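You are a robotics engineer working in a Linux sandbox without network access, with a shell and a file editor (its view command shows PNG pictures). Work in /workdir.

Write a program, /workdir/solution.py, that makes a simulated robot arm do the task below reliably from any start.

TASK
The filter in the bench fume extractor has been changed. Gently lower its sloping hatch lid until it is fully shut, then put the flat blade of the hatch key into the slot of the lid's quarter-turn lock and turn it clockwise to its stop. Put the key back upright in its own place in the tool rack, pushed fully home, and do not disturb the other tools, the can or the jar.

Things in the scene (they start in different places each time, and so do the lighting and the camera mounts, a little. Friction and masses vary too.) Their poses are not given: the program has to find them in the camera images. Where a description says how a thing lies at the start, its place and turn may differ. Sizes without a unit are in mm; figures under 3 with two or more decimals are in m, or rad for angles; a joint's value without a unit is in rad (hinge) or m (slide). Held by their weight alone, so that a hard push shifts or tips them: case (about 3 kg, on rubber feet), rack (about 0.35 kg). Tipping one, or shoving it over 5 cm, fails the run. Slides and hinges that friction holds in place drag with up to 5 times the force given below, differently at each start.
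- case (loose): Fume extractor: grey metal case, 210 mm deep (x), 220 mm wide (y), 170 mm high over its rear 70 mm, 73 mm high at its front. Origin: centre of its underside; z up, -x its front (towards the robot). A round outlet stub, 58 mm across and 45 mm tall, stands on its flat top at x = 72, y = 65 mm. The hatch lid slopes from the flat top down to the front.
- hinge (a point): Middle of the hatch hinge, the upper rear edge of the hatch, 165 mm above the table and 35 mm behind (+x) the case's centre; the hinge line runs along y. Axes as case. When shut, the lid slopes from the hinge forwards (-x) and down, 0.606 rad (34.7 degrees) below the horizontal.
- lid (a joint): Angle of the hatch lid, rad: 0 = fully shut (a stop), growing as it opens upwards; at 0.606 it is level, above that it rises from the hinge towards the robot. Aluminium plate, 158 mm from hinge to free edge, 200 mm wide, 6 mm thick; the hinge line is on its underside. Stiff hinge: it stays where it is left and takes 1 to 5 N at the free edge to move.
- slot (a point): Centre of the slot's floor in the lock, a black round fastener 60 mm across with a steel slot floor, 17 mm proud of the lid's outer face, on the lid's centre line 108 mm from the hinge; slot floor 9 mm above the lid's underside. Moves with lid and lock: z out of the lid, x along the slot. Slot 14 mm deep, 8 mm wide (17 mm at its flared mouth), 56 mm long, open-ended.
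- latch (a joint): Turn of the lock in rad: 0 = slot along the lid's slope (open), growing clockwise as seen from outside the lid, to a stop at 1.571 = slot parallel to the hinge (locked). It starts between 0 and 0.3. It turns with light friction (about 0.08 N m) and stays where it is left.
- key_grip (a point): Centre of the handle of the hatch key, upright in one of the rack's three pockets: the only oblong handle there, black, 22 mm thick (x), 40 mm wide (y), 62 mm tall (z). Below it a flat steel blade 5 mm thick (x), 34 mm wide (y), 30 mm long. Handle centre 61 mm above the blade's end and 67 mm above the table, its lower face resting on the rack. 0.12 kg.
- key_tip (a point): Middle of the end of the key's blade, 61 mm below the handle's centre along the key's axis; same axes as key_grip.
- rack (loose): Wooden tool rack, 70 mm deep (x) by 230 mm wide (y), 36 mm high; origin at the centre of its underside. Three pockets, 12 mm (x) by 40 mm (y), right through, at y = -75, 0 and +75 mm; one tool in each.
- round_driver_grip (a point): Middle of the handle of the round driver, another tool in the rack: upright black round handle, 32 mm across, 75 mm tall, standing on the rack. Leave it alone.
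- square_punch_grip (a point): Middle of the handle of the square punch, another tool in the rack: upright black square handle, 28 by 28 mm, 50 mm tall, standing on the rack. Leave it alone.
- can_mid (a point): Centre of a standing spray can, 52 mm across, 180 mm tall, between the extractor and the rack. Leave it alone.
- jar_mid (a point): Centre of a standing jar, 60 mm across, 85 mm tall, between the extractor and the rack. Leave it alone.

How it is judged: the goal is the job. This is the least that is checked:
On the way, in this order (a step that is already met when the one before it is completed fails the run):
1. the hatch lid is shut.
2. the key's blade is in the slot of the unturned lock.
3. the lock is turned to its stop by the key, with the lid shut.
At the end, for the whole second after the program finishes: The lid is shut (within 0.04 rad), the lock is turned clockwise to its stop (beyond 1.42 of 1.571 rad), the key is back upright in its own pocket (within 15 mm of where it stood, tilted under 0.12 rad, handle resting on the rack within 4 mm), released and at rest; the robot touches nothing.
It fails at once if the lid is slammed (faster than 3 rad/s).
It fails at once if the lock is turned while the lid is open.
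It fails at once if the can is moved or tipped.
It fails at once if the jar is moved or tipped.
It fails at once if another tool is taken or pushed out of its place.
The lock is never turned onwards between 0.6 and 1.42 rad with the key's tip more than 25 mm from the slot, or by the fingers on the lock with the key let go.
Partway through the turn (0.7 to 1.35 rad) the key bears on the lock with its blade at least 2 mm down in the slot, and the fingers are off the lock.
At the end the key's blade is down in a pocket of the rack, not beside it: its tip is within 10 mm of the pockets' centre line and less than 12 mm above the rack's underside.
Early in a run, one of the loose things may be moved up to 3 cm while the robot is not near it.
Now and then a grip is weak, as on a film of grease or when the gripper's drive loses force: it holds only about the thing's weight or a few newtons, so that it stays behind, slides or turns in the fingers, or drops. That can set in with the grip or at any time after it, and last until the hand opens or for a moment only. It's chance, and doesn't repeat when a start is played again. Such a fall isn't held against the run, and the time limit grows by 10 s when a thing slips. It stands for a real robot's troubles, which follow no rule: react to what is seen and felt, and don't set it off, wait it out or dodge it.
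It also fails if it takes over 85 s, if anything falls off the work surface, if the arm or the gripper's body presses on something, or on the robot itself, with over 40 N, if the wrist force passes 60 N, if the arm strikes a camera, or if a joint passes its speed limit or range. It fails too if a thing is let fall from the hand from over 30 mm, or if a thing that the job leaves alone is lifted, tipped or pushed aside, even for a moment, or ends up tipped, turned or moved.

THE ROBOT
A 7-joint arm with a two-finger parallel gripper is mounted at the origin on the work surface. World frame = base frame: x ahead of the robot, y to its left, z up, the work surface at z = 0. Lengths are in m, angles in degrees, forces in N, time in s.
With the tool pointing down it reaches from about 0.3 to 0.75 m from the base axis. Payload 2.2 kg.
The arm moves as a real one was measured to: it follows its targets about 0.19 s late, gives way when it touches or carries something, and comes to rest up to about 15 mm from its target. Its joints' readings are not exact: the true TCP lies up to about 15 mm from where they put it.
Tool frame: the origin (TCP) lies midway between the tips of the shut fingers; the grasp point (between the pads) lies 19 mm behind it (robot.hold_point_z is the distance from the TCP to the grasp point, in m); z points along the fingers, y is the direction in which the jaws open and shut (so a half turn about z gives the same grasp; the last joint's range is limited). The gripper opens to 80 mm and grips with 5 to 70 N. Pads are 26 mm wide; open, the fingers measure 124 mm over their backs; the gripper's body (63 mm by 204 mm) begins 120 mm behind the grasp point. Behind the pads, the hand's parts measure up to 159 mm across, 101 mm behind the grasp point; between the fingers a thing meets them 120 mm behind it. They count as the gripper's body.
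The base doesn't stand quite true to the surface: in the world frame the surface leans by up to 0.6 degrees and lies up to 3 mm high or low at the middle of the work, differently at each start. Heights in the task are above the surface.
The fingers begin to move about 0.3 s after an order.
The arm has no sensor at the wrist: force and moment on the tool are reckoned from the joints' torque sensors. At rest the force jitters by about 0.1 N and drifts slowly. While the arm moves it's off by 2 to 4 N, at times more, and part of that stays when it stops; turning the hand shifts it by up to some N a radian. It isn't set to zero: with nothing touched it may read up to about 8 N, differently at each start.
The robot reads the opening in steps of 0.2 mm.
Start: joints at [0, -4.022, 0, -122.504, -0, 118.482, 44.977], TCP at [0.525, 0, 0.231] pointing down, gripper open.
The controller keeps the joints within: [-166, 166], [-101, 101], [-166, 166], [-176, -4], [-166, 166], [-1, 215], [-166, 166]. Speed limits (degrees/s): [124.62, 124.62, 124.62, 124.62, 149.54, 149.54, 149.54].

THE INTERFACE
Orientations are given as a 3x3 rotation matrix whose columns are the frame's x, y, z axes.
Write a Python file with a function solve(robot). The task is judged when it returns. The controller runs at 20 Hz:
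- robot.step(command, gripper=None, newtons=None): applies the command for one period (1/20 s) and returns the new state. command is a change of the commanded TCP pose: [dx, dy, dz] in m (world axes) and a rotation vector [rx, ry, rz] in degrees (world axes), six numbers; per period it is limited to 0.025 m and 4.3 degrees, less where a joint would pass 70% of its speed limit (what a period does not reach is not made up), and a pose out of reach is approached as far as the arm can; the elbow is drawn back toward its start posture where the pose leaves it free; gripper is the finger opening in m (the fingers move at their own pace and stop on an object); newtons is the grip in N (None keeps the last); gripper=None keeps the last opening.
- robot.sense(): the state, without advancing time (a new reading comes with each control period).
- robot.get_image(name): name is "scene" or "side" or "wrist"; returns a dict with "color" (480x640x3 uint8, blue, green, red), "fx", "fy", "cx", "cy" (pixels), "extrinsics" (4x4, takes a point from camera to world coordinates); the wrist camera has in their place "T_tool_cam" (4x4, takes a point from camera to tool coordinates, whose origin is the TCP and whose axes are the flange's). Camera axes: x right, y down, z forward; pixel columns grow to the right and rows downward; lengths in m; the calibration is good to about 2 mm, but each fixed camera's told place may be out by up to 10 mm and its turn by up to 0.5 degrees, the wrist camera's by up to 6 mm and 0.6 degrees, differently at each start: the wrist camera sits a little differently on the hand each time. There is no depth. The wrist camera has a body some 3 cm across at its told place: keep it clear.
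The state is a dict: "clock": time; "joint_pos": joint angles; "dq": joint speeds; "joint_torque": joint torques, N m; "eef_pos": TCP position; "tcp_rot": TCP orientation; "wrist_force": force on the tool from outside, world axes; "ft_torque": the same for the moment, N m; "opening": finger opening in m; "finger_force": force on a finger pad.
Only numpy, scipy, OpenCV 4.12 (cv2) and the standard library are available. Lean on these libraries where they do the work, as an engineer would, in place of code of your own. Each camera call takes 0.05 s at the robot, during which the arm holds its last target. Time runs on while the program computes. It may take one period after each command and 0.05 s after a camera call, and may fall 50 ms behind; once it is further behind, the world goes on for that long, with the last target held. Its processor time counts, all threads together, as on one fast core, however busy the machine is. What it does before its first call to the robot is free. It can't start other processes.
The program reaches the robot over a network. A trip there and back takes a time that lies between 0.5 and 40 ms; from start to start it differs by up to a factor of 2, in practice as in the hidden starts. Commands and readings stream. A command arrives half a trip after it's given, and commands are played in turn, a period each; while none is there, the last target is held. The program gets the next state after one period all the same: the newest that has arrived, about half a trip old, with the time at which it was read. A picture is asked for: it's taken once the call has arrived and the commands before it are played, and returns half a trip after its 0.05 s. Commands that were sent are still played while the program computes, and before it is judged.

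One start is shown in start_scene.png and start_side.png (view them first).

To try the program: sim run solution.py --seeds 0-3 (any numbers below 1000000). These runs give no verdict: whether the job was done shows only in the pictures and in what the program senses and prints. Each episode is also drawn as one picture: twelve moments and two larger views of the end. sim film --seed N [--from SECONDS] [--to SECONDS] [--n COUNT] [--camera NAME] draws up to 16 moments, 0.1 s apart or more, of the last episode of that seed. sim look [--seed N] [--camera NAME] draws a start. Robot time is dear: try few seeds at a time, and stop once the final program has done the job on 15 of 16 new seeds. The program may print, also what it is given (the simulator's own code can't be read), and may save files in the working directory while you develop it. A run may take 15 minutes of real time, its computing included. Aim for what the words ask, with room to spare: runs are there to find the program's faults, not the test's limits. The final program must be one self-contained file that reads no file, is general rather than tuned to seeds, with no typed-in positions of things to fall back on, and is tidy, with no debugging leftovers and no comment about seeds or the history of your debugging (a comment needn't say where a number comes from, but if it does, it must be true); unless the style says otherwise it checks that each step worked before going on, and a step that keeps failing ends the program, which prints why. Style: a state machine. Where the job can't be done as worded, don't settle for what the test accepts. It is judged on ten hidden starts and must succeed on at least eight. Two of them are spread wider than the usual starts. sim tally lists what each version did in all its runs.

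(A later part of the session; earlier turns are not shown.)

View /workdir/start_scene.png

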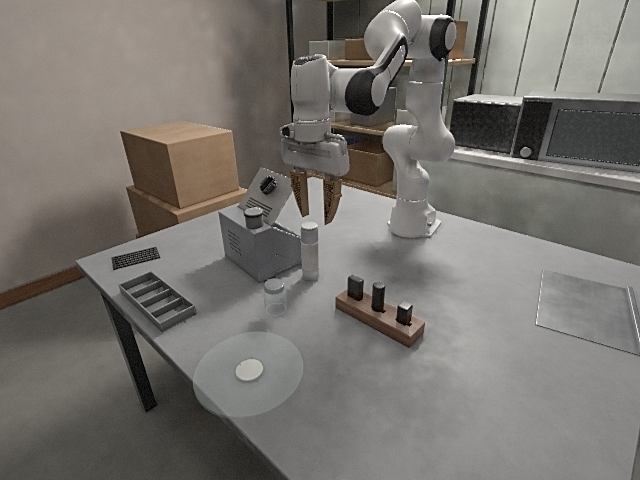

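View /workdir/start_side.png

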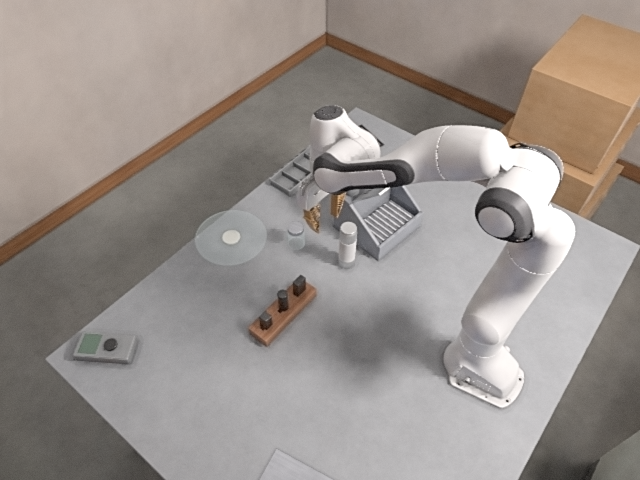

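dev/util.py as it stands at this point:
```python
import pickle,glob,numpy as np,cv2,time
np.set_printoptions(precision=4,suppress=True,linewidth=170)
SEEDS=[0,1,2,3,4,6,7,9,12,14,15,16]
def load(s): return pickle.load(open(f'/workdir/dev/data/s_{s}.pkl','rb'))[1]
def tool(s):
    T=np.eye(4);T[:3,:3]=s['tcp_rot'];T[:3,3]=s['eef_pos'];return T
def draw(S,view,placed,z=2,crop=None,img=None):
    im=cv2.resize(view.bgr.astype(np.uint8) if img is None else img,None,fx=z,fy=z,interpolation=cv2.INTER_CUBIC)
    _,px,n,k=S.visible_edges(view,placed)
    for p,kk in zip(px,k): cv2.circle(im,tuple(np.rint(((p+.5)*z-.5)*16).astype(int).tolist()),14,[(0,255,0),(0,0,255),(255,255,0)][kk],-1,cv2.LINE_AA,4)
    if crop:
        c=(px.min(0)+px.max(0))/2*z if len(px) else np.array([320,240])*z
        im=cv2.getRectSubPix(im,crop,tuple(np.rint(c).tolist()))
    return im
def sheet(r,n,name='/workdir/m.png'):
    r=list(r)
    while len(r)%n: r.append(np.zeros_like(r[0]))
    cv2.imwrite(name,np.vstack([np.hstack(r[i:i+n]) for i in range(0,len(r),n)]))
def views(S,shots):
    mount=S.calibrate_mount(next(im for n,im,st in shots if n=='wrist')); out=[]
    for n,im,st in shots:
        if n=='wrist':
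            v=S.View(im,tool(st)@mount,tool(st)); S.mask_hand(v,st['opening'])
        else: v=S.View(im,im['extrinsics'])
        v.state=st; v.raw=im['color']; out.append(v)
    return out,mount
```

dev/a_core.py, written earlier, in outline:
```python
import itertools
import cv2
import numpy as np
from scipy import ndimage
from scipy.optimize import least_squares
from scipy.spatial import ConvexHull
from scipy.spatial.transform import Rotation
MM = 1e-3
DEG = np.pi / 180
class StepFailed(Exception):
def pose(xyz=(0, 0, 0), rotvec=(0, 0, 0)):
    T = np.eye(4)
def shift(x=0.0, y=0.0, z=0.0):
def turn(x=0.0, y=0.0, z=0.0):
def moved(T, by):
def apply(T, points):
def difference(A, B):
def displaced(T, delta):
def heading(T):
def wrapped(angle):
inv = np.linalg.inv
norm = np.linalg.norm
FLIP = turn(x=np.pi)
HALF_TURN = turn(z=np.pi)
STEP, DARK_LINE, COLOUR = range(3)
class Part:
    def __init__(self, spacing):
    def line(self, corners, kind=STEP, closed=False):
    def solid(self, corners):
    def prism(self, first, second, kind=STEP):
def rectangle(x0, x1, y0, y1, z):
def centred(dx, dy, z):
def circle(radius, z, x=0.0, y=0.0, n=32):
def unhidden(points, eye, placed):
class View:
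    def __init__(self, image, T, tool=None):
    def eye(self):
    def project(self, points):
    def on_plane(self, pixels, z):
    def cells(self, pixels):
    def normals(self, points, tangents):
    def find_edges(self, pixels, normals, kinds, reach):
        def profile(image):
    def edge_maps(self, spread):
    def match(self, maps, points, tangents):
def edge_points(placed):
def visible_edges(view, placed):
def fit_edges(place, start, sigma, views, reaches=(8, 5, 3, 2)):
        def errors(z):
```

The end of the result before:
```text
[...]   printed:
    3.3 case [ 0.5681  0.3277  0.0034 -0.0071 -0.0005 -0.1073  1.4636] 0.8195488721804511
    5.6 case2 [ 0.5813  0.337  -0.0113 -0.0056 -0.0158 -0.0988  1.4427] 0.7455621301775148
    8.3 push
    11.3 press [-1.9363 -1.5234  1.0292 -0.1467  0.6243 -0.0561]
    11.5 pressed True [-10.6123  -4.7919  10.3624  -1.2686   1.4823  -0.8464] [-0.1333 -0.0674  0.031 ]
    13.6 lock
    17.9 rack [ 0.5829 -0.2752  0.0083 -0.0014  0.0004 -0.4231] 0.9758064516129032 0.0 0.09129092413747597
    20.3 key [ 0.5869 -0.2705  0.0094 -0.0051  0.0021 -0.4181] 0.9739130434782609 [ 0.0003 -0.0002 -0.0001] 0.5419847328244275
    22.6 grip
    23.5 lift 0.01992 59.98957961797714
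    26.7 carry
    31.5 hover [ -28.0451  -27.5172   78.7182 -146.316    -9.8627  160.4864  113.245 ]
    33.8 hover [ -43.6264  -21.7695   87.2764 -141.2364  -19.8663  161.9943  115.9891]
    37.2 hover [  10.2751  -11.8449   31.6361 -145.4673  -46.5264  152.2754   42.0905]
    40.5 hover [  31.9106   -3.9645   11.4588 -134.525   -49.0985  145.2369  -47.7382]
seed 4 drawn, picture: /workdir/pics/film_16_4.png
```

```bash
cd /workdir/dev; cat >> util.py <<'E'
def run(n): return pickle.load(open(f'/workdir/dev/data/{n}.pkl','rb'))
E
cat > t5.py <<'E'
from util import *
import sys
from a_core import *
log,shots,_=run(sys.argv[1])
sheet([im['color'] for n,im,st in shots if n=='wrist'][3:],3)
for tag,T,st in log[::3]:
    if tag in sys.argv[2:]:
        e=difference(tool(st),T); print(tag,round(st['clock'],2),(e[:3]/MM).round(1),(e[3:]/DEG).round(1),st['wrist_force'].round(1),st['ft_torque'].round(2),st['opening'])
E
python3 t5.py a_4 push press pressed key grip lift hover
```

View /workdir/m.png

View /workdir/pics/film_16_4.png

```text
push 8.42 [-2.5 -1.9  0.6] [-0.  -0.  -0.3] [-2.3  1.5 -1.3] [ 0.38  0.86 -0.09] 0.00048
push 8.57 [ 2.3 -2.2  2.7] [-0.   0.  -0.2] [-2.3  0.6 -1.7] [ 0.25  0.85 -0.09] 0.00048
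push 8.72 [ 9.4 -0.9  4.5] [-0.   0.1  0. ] [-3.3 -0.2 -1.1] [ 0.1   1.02 -0.12] 0.00048
push 8.87 [12.4  0.8  3.5] [-0.1  0.2  0.2] [-2.2  0.5 -0. ] [ 0.15  0.86 -0.08] 0.00048
push 9.02 [14.2  1.4  4.8] [-0.1 -0.1  0.2] [-0.4  0.1  0.1] [ 0.08  0.25 -0.09] 0.00048
push 9.17 [15.7  1.   8.3] [ 0.1 -0.5  0.1] [-1.5 -0.   0.9] [ 0.12  0.37 -0.1 ] 0.00048
push 9.32 [13.4  0.8  9.4] [ 0.1 -0.4  0.1] [-1.2  0.3 -0.5] [ 0.2   0.36 -0.09] 0.00048
push 9.47 [10.5  0.8  9.2] [0.2 0.6 0.1] [-0.3 -0.8 -0.1] [ 0.02  0.26 -0.04] 0.00048
push 9.62 [7.8 1.  8.4] [0.1 0.9 0. ] [-1.6 -0.5 -0.4] [ 0.08  0.53 -0.08] 0.00048
push 9.77 [4.8 0.9 7.7] [-0.  1.  0.] [-1.7  0.7 -0.3] [ 0.27  0.62 -0.07] 0.00048
push 9.92 [2.3 0.5 7.4] [-0.1  1.  -0. ] [-2.8  1.2  0.7] [ 0.33  0.86 -0.1 ] 0.00048
push 10.07 [-0.   0.3  7.5] [-0.1  1.  -0. ] [-2.1  0.3  0.9] [ 0.18  0.79 -0.08] 0.00048
push 10.22 [-2.4  0.2  8. ] [-0.2  0.9  0. ] [-2.2  0.2 -0.3] [ 0.2   0.91 -0.08] 0.00048
push 10.37 [-4.7 -0.7 10.2] [-0.2  0.7 -0. ] [-2.8  0.1  0.3] [ 0.19  1.06 -0.08] 0.00048
push 10.52 [-6.1 -2.1 12.9] [-0.2  0.4 -0. ] [-3.8  1.7 -0.1] [ 0.5   1.27 -0.06] 0.00048
push 10.67 [-6.6 -3.1 13.9] [-0.3  0.2 -0.1] [-3.1 -0.2 -0.1] [ 0.22  1.21 -0.06] 0.00048
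push 10.82 [-6.4 -3.6 13.4] [-0.3  0.1 -0.1] [-3.4  1.1  0.1] [ 0.41  1.3  -0.04] 0.00048
push 10.97 [-7.  -4.2 11.7] [-0.4  0.1 -0.1] [-2.9  0.9  0.2] [ 0.35  1.26 -0.06] 0.00048
push 11.12 [-9.9 -5.   9.4] [-0.4  0.3 -0.1] [-4.7  0.5 -0.1] [ 0.28  1.55 -0.15] 0.00048
push 11.27 [-9.8 -5.3  6.3] [-0.4  0.1 -0.2] [-3.2  0.5 -0.5] [ 0.29  1.34 -0.1 ] 0.00048
press 11.42 [-6.  -5.3  0.4] [-0.3 -0.4 -0.3] [-20.6  -5.1  16.7] [-1.62  3.02 -1.5 ] 0.00048
pressed 11.57 [-6.1 -4.7  1.6] [-0.2 -0.5 -0.3] [-13.6  -4.    6.6] [-0.97  2.76 -1.04] 0.00048
pressed 11.72 [  0.6  -7.7 -13.1] [-0.3 -2.2 -0.6] [-8.4 -4.1  4.6] [-0.9   1.74 -0.85] 0.00048
pressed 11.87 [ 21.4 -20.4 -32.4] [ 0.1 -3.4 -0.9] [-2.7 -1.5 -4.1] [ 0.06  1.58 -0.24] 0.00048
pressed 12.02 [ 37.7 -23.3 -38.3] [ 1.1 -4.1 -0.7] [-1.1 -0.8 -2.8] [ 0.11  1.16 -0.1 ] 0.00048
pressed 12.17 [ 29.4  -8.8 -25.7] [ 1.1 -3.  -0.5] [-3.2  0.7 -2.4] [ 0.26  1.31 -0.06] 0.00048
pressed 12.32 [12.2  9.  -8.5] [ 1.3 -1.6  0.1] [-4.1  1.2  0.8] [ 0.22  1.28 -0.04] 0.00048
pressed 12.47 [ 6.3  9.9 -4.6] [ 1.1 -0.9  0.2] [-2.7  0.3 -2.6] [ 0.2   1.12 -0.07] 0.00048
pressed 12.62 [ 4.5  5.1 -5. ] [ 0.6 -0.2  0. ] [-2.9  1.  -0.9] [ 0.28  1.15 -0.09] 0.00048
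pressed 12.77 [ 3.4  1.  -3.9] [ 0.1  0.2 -0.1] [-2.  -0.1 -1.4] [ 0.14  0.99 -0.09] 0.00048
pressed 12.92 [ 2.1 -0.3 -1. ] [-0.2  0.3 -0.1] [-4.1  0.2 -1.5] [ 0.21  1.3  -0.15] 0.00048
pressed 13.07 [0.8 0.2 1.7] [-0.2  0.1  0. ] [-3.9  1.  -1.5] [ 0.34  1.29 -0.13] 0.00048
pressed 13.22 [-0.5  0.2  2.3] [-0.2  0.1  0.1] [-2.7  1.  -0.5] [ 0.29  1.09 -0.09] 0.00048
pressed 13.37 [-1.5 -0.8  1.5] [-0.2  0.2  0.1] [-2.5  0.7 -0.9] [ 0.27  1.05 -0.09] 0.00048
pressed 13.52 [-1.9 -1.8  0.5] [-0.3  0.3  0.1] [-3.1  0.4 -1.8] [ 0.26  1.17 -0.11] 0.00048
key 20.41 [ 1.5 -0.8  0.5] [-0.2 -0.3 -0. ] [ 0.9 -0.6 -0.8] [-0.14 -0.12  0.04] 0.07992
key 20.56 [ 0.4 -1.   7.5] [-0.1 -0.2 -0. ] [ 1.1 -1.2 -0.1] [-0.26 -0.17  0.05] 0.07992
key 20.71 [-1.6 -0.5 17.5] [ 0.2  0.1 -0. ] [ 0.  -1.9  0.6] [-0.37 -0.02 -0.02] 0.07392
key 20.86 [-5.6  1.4 19.6] [ 0.6  1.  -0.1] [ 0.1 -1.1  0. ] [-0.25 -0.03 -0.01] 0.05928
key 21.01 [-6.1  1.6 17. ] [ 0.7  1.3 -0.1] [-1.1 -1.2 -2.4] [-0.15  0.12 -0.06] 0.050640000000000004
key 21.16 [-5.   1.6  7.2] [ 0.5  1.2 -0.1] [ 0.8 -1.4  0.3] [-0.36 -0.18  0.03] 0.04992
key 21.31 [-3.3  1.5 -2.8] [ 0.4  1.1 -0. ] [-0.  -1.5 -1. ] [-0.31 -0.03 -0.02] 0.04992
key 21.46 [-1.   0.4 -4.3] [ 0.2  0.7 -0. ] [ 0.3 -0.3 -0.3] [-0.11 -0.07  0.01] 0.04992
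key 21.61 [ 1.4 -1.  -3.6] [ 0.   0.2 -0. ] [-0.4 -0.3 -0.1] [-0.11  0.04 -0.02] 0.04992
key 21.76 [ 2.6 -1.8 -3.3] [-0. -0. -0.] [-0.3 -1.1  0.9] [-0.3   0.03 -0.03] 0.04992
key 21.91 [ 3.  -1.8 -2.7] [-0.1 -0.1 -0. ] [-0.2 -1.5  0.5] [-0.33  0.02 -0.03] 0.04992
key 22.06 [ 3.1 -1.5 -1.4] [-0.1 -0.2 -0. ] [ 0.9 -0.5 -0.8] [-0.11 -0.12  0.04] 0.04992
key 22.21 [ 2.3 -0.9 -0.1] [-0.1 -0.2  0. ] [ 0.9 -1.1 -0.7] [-0.21 -0.13  0.03] 0.04992
key 22.36 [ 1.1 -0.2  0.7] [-0.1 -0.2  0. ] [ 0.6 -0.2 -0.7] [-0.07 -0.07  0.02] 0.04992
key 22.51 [-0.1  0.2  0.9] [-0.  -0.1  0. ] [ 0.1 -1.3 -1. ] [-0.22 -0.01 -0.01] 0.04992
grip 22.71 [-0.8  0.4  0.5] [-0.  -0.1  0. ] [ 0.7 -1.5 -1.3] [-0.24 -0.1   0.02] 0.04992
grip 22.86 [-0.8  0.4  0.4] [-0. -0.  0.] [ 0.5 -1.6 -1.4] [-0.24 -0.07  0.01] 0.04992
grip 23.01 [-0.9  0.5  0.3] [-0. -0.  0.] [ 0.7 -1.5 -1.3] [-0.23 -0.1   0.03] 0.03912
grip 23.16 [-0.9  0.5  0.3] [-0. -0.  0.] [ 1.8 -2.2 -0.7] [-0.46 -0.43  0.  ] 0.02424
grip 23.31 [-0.9  0.5  0.3] [-0. -0.  0.] [ 0.4 -1.8  0.3] [-0.37 -0.08  0.  ] 0.01992
grip 23.46 [-0.9  0.4  0.3] [-0. -0.  0.] [ 0.5 -1.9  0.7] [-0.38 -0.1   0.01] 0.01992
lift 23.66 [-0.9  0.4 -0.4] [-0. -0. -0.] [ 0.5 -2.   0.5] [-0.39 -0.13  0.  ] 0.01992
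lift 23.81 [-0.9  0.4 -5.5] [-0. -0.  0.] [ 0.5 -2.3 -1.5] [-0.43 -0.09 -0.01] 0.01992
lift 23.96 [ -0.5   0.3 -11.6] [-0.1 -0.1  0. ] [-0.6 -1.7 -2.3] [-0.33  0.12 -0.05] 0.01992
lift 24.11 [  1.5  -0.5 -13.3] [-0.3 -0.5  0. ] [-0.5 -2.1 -3.4] [-0.32  0.11 -0.06] 0.01992
lift 24.26 [  2.6  -0.8 -11.2] [-0.3 -0.8  0.1] [ 0.6 -0.8 -3.2] [-0.14 -0.04  0.02] 0.01992
lift 24.41 [ 2.1 -0.5 -7.4] [-0.2 -0.7  0. ] [ 1.3 -1.5 -1.6] [-0.31 -0.16  0.05] 0.01992
lift 24.56 [ 1.3 -0.2 -2.8] [-0.1 -0.5  0. ] [ 1.3 -2.2 -2.1] [-0.4  -0.18  0.05] 0.01992
lift 24.71 [0.9 0.5 2.1] [-0.1 -0.3  0. ] [ 0.  -1.4 -1.5] [-0.29  0.   -0.01] 0.01992
lift 24.86 [  5.3  12.5 -13.8] [-0.  -0.1 -0.1] [ 0.1 -0.3 -3.4] [-0.1  -0.01 -0.01] 0.01992
lift 25.01 [  8.4  20.2 -26.4] [ 0.   0.4 -0.8] [ 0.2 -1.  -4. ] [-0.18  0.   -0.01] 0.01992
lift 25.16 [ 2.8  3.6 -4.7] [-0.1  0.1 -1.3] [-0.2 -2.1 -1.3] [-0.36  0.03 -0.02] 0.01992
lift 25.31 [-0.8 -4.6  7.7] [-0.2 -0.2 -1.3] [-0.4 -3.  -2. ] [-0.47  0.07 -0.02] 0.01992
lift 25.46 [-0.9 -3.6  8. ] [-0.2 -0.2 -0.9] [ 0.8 -1.9 -3. ] [-0.31 -0.09  0.03] 0.01992
lift 25.61 [-0.5 -0.9  6.4] [-0.  -0.1 -0.4] [ 1.1 -2.  -2.9] [-0.33 -0.15  0.04] 0.01992
lift 25.76 [-0.9  1.6  3.1] [ 0.2  0.2 -0. ] [ 0.1 -2.7 -1.2] [-0.55 -0.02 -0.03] 0.01992
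lift 25.91 [-1.8  2.6 -0. ] [0.3 0.5 0.2] [ 0.5 -0.8 -1.1] [-0.28 -0.1   0.02] 0.01992
lift 26.06 [-2.2  2.6 -1.5] [0.3 0.6 0.2] [ 0.3 -0.4 -2.7] [-0.14 -0.05  0.01] 0.01992
lift 26.21 [-2.3  2.5 -1.6] [0.3 0.6 0.2] [ 1.1 -0.5 -2.3] [-0.15 -0.2   0.06] 0.01992
lift 26.36 [-2.3  2.4 -1.6] [0.3 0.6 0.2] [ 0.7 -0.5 -2.7] [-0.14 -0.13  0.04] 0.01992
lift 26.51 [-2.2  2.1 -1.5] [0.3 0.6 0.2] [-0.1 -1.  -3.1] [-0.18  0.01 -0.01] 0.01992
hover 31.52 [0.7 4.9 2.6] [ 0.6 -0.5  0.4] [-4.1 -1.2 -4.2] [ 0.08  2.17 -0.2 ] 0.01992
hover 31.68 [-2.2  4.6  2.8] [ 0.5 -0.5  0.4] [-3.7 -1.1 -4.4] [ 0.11  2.11 -0.19] 0.01992
hover 31.82 [-12.6   3.3   2.1] [ 0.3 -0.5  0.4] [-4.9 -0.1 -4.4] [ 0.25  2.28 -0.14] 0.01992
hover 31.98 [-17.2  -3.2   0.3] [-0.3 -0.3 -0. ] [-5.   0.2 -3.6] [ 0.33  2.26 -0.18] 0.01992
hover 32.12 [-16.5  -6.9  -0.9] [-0.8 -0.1 -0.4] [-27.8  -4.1  18.7] [-0.89  3.99 -1.26] 0.01992
hover 32.27 [-11.1   2.2   4. ] [-0.3 -0.3 -0. ] [-4.4  3.3 -4.3] [0.93 2.01 0.19] 0.01992
hover 32.42 [-2.7  3.   3.5] [ 0.1  0.  -0.3] [-5.3  2.4 -3.1] [1.31 2.23 0.2 ] 0.01992
hover 32.58 [1.1 2.3 1.2] [ 0.5  0.5 -0.6] [-6.   2.3 -0.9] [ 1.07  2.13 -0.1 ] 0.01992
hover 32.73 [2.2 2.1 0.3] [ 0.7  0.6 -0.6] [-6.9  2.1  1.1] [ 0.95  2.15 -0.17] 0.01992
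hover 32.88 [2.2 2.1 0.3] [ 0.5  0.6 -0.4] [-7.5  2.4 -0.3] [ 1.02  2.4  -0.2 ] 0.01992
hover 33.02 [2.2 2.1 0.2] [ 0.4  0.5 -0.2] [-7.3  1.6 -0.5] [ 0.9   2.39 -0.21] 0.01992
hover 33.17 [ 2.1  2.2 -0.1] [0.3 0.4 0. ] [-7.1  1.   0.8] [ 0.69  2.04 -0.33] 0.01992
hover 33.33 [ 2.   2.2 -0.3] [0.2 0.4 0.2] [-5.8  1.3  0.6] [ 0.73  1.72 -0.3 ] 0.01992
hover 33.48 [ 1.8  2.  -0.4] [0.3 0.2 0.3] [-2.7  2.7 -2.4] [1.16 1.46 0.01] 0.01992
hover 33.62 [ 1.5  1.8 -0.5] [0.4 0.1 0.3] [-0.6  2.7 -4.2] [1.32 1.23 0.22] 0.01992
hover 33.77 [ 1.1  1.6 -0.5] [ 0.4 -0.   0.4] [ 1.6  3.5 -5.2] [1.57 0.96 0.48] 0.01992
hover 33.98 [ 3.   1.5 -3.7] [ 0.4 -0.1  0.4] [ 1.5  4.3 -6. ] [1.75 1.15 0.58] 0.01992
hover 34.12 [ 11.6   1.4 -16.2] [ 1.9 -0.5 -1.3] [ 0.3  2.9 -6.1] [1.36 1.56 0.55] 0.01992
hover 34.27 [ 4.  -0.1 -9.6] [ 3.9 -0.9 -5.4] [-4.2  0.5 -3.5] [ 0.36  2.15 -0.18] 0.01992
hover 34.42 [-0.4 -0.2 -2.7] [ 4.6 -1.8 -6.7] [-5.   0.6 -3.4] [ 0.38  2.26 -0.18] 0.01992
hover 34.58 [ 0.2 -2.9  1.1] [ 4.7 -2.6 -7. ] [-1.5 -0.5 -4.2] [ 0.26  1.85 -0.12] 0.01992
hover 34.73 [ 1.2 -4.6  2.7] [ 4.8 -2.8 -6.9] [-3.5 -0.9 -4.8] [ 0.23  2.18 -0.27] 0.01992
hover 34.88 [ 1.4 -4.4  2.7] [ 4.9 -2.5 -6.6] [-1.3 -2.1 -2.8] [-0.05  1.74 -0.24] 0.01992
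hover 35.02 [ 1.1 -3.4  1.9] [ 5.  -2.  -6.2] [-2.2 -1.3 -3. ] [ 0.04  1.86 -0.24] 0.01992
hover 35.17 [ 0.5 -2.1  0.9] [ 5.1 -1.6 -5.9] [-1.2 -0.9 -2.6] [ 0.03  1.69 -0.16] 0.01992
hover 35.33 [ 0.1 -0.9  0. ] [ 5.1 -1.2 -5.7] [-0.7  0.1 -2.9] [ 0.15  1.63 -0.04] 0.01992
hover 35.48 [-0.2  0.1 -0.7] [ 5.  -0.9 -5.5] [-1.5 -0.4 -2.8] [ 0.09  1.71 -0.13] 0.01992
hover 35.62 [-0.4  0.  -1.2] [ 3.8 -0.5 -3.8] [-0.6 -1.2 -0.8] [-0.16  1.38 -0.14] 0.01992
hover 35.77 [-0.9 -1.6 -1.6] [ 1.  -0.1 -0. ] [-0.6 -0.1 -0.5] [-0.05  1.34 -0.04] 0.01992
hover 35.92 [-2.  -2.3 -2.2] [-0.2  0.1  1.4] [-0.2 -0.  -1.2] [ 0.02  1.36 -0.  ] 0.01992
hover 36.08 [-3.6 -3.  -3.2] [-0.8  0.2  1.7] [ 1.2  0.4 -1.6] [0.09 1.25 0.11] 0.01992
hover 36.23 [-3.9 -3.4 -2.8] [-1.2  0.3  1.7] [ 0.5 -0.3 -2.9] [0.1  1.47 0.01] 0.01992
hover 36.38 [-2.1 -2.5 -0.7] [-1.1  0.2  1.3] [ 0.8 -1.2 -1.8] [-0.03  1.33 -0.08] 0.01992
hover 36.52 [-0.1 -0.9  0.8] [-0.6  0.1  0.7] [-0.9 -0.5 -2.3] [ 0.07  1.56 -0.13] 0.01992
hover 36.67 [0.8 0.4 0.9] [-0.1  0.1  0.1] [ 0.3 -0.8 -2. ] [ 0.02  1.4  -0.08] 0.01992
hover 36.83 [0.9 1.  0.1] [ 0.1  0.1 -0.2] [-0.2 -1.2 -1.4] [-0.07  1.38 -0.16] 0.01992
hover 36.98 [ 0.6  1.  -0.6] [ 0.2  0.1 -0.2] [ 0.5 -1.1 -2. ] [-0.02  1.38 -0.1 ] 0.01992
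hover 37.12 [ 0.4  0.8 -0.6] [ 0.2  0.1 -0.2] [ 0.2 -1.4 -3.3] [ 0.02  1.53 -0.14] 0.01992
hover 37.33 [ 0.2  0.6 -0. ] [ 0.2  0.  -0.2] [-0.2 -0.6 -2.5] [ 0.08  1.52 -0.08] 0.01992
hover 37.48 [-1.7 -1.3 -0.9] [ 2.5 -0.4 -3.5] [ 0.4 -1.6 -2.4] [-0.04  1.44 -0.18] 0.01992
hover 37.63 [-4.8 -3.7 -2.2] [ 5.  -0.9 -7. ] [ 0.  -2.3 -2.8] [-0.11  1.51 -0.26] 0.01992
hover 37.78 [-5.6 -4.4 -1.7] [ 5.8 -1.  -7.8] [-1.  -1.  -2.6] [ 0.01  1.61 -0.17] 0.01992
hover 37.93 [-5.2 -4.4 -1. ] [ 6.  -1.1 -7.8] [ 0.8 -0.5 -1.6] [ 0.    1.28 -0.04] 0.01992
hover 38.08 [-4.8 -4.1 -1. ] [ 6.  -1.  -7.5] [ 0.7 -0.3 -1.5] [ 0.02  1.29 -0.01] 0.01992
hover 38.23 [-4.5 -3.8 -1.4] [ 5.9 -0.9 -7.1] [ 0.2 -0.8 -1. ] [-0.05  1.26 -0.11] 0.01992
hover 38.38 [-4.4 -3.5 -1.7] [ 5.7 -0.9 -6.7] [ 1.5 -0.5 -1.2] [-0.01  1.14 -0.04] 0.01992
hover 38.53 [-4.1 -3.3 -1.8] [ 5.6 -0.8 -6.4] [ 1.1  0.5 -1. ] [0.08 1.13 0.07] 0.01992
hover 38.68 [-3.8 -3.2 -1.8] [ 5.4 -0.8 -6.1] [ 0.8  2.5 -1.9] [0.29 1.27 0.35] 0.01992
hover 38.83 [-3.1 -2.8 -1.6] [ 4.8 -0.7 -5.1] [ 0.7  1.8 -1.4] [0.24 1.21 0.24] 0.01992
hover 38.98 [-0.3 -0.6 -0.3] [ 1.9 -0.5 -1.2] [ 0.5  1.5 -0.2] [0.24 1.07 0.21] 0.01992
hover 39.13 [ 1.4  0.8 -0.1] [ 0.1 -0.3  1.1] [1.4 3.7 0.2] [0.46 0.93 0.45] 0.01992
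hover 39.28 [ 1.5  1.  -0.6] [-0.6 -0.2  1.7] [-0.3  1.8 -1.2] [0.27 1.27 0.23] 0.01992
hover 39.43 [ 1.3  0.7 -0.4] [-1.  -0.1  1.6] [ 0.7  2.8 -1. ] [0.39 1.14 0.34] 0.01992
hover 39.58 [1.6 0.3 0.3] [-1.1 -0.1  1.5] [ 0.9  3.1 -1.9] [0.41 1.23 0.37] 0.01992
hover 39.73 [ 2.1 -0.2  0.8] [-1.  -0.2  1.2] [ 0.7  3.5 -1.9] [0.45 1.26 0.44] 0.01992
hover 39.88 [ 2.2 -0.4  0.8] [-0.7 -0.2  0.7] [ 0.6  3.6 -2. ] [0.46 1.27 0.45] 0.01992
hover 40.03 [ 1.8 -0.   0.8] [-0.3 -0.2  0.3] [-0.3  3.4 -0.4] [0.47 1.17 0.44] 0.01992
hover 40.18 [1.2 0.5 0.7] [ 0.  -0.1 -0.1] [ 0.9  3.5 -1.4] [0.47 1.18 0.43] 0.01992
hover 40.33 [0.7 0.9 0.5] [ 0.1 -0.1 -0.2] [ 1.5  1.8 -1.2] [0.29 1.09 0.2 ] 0.01992
```

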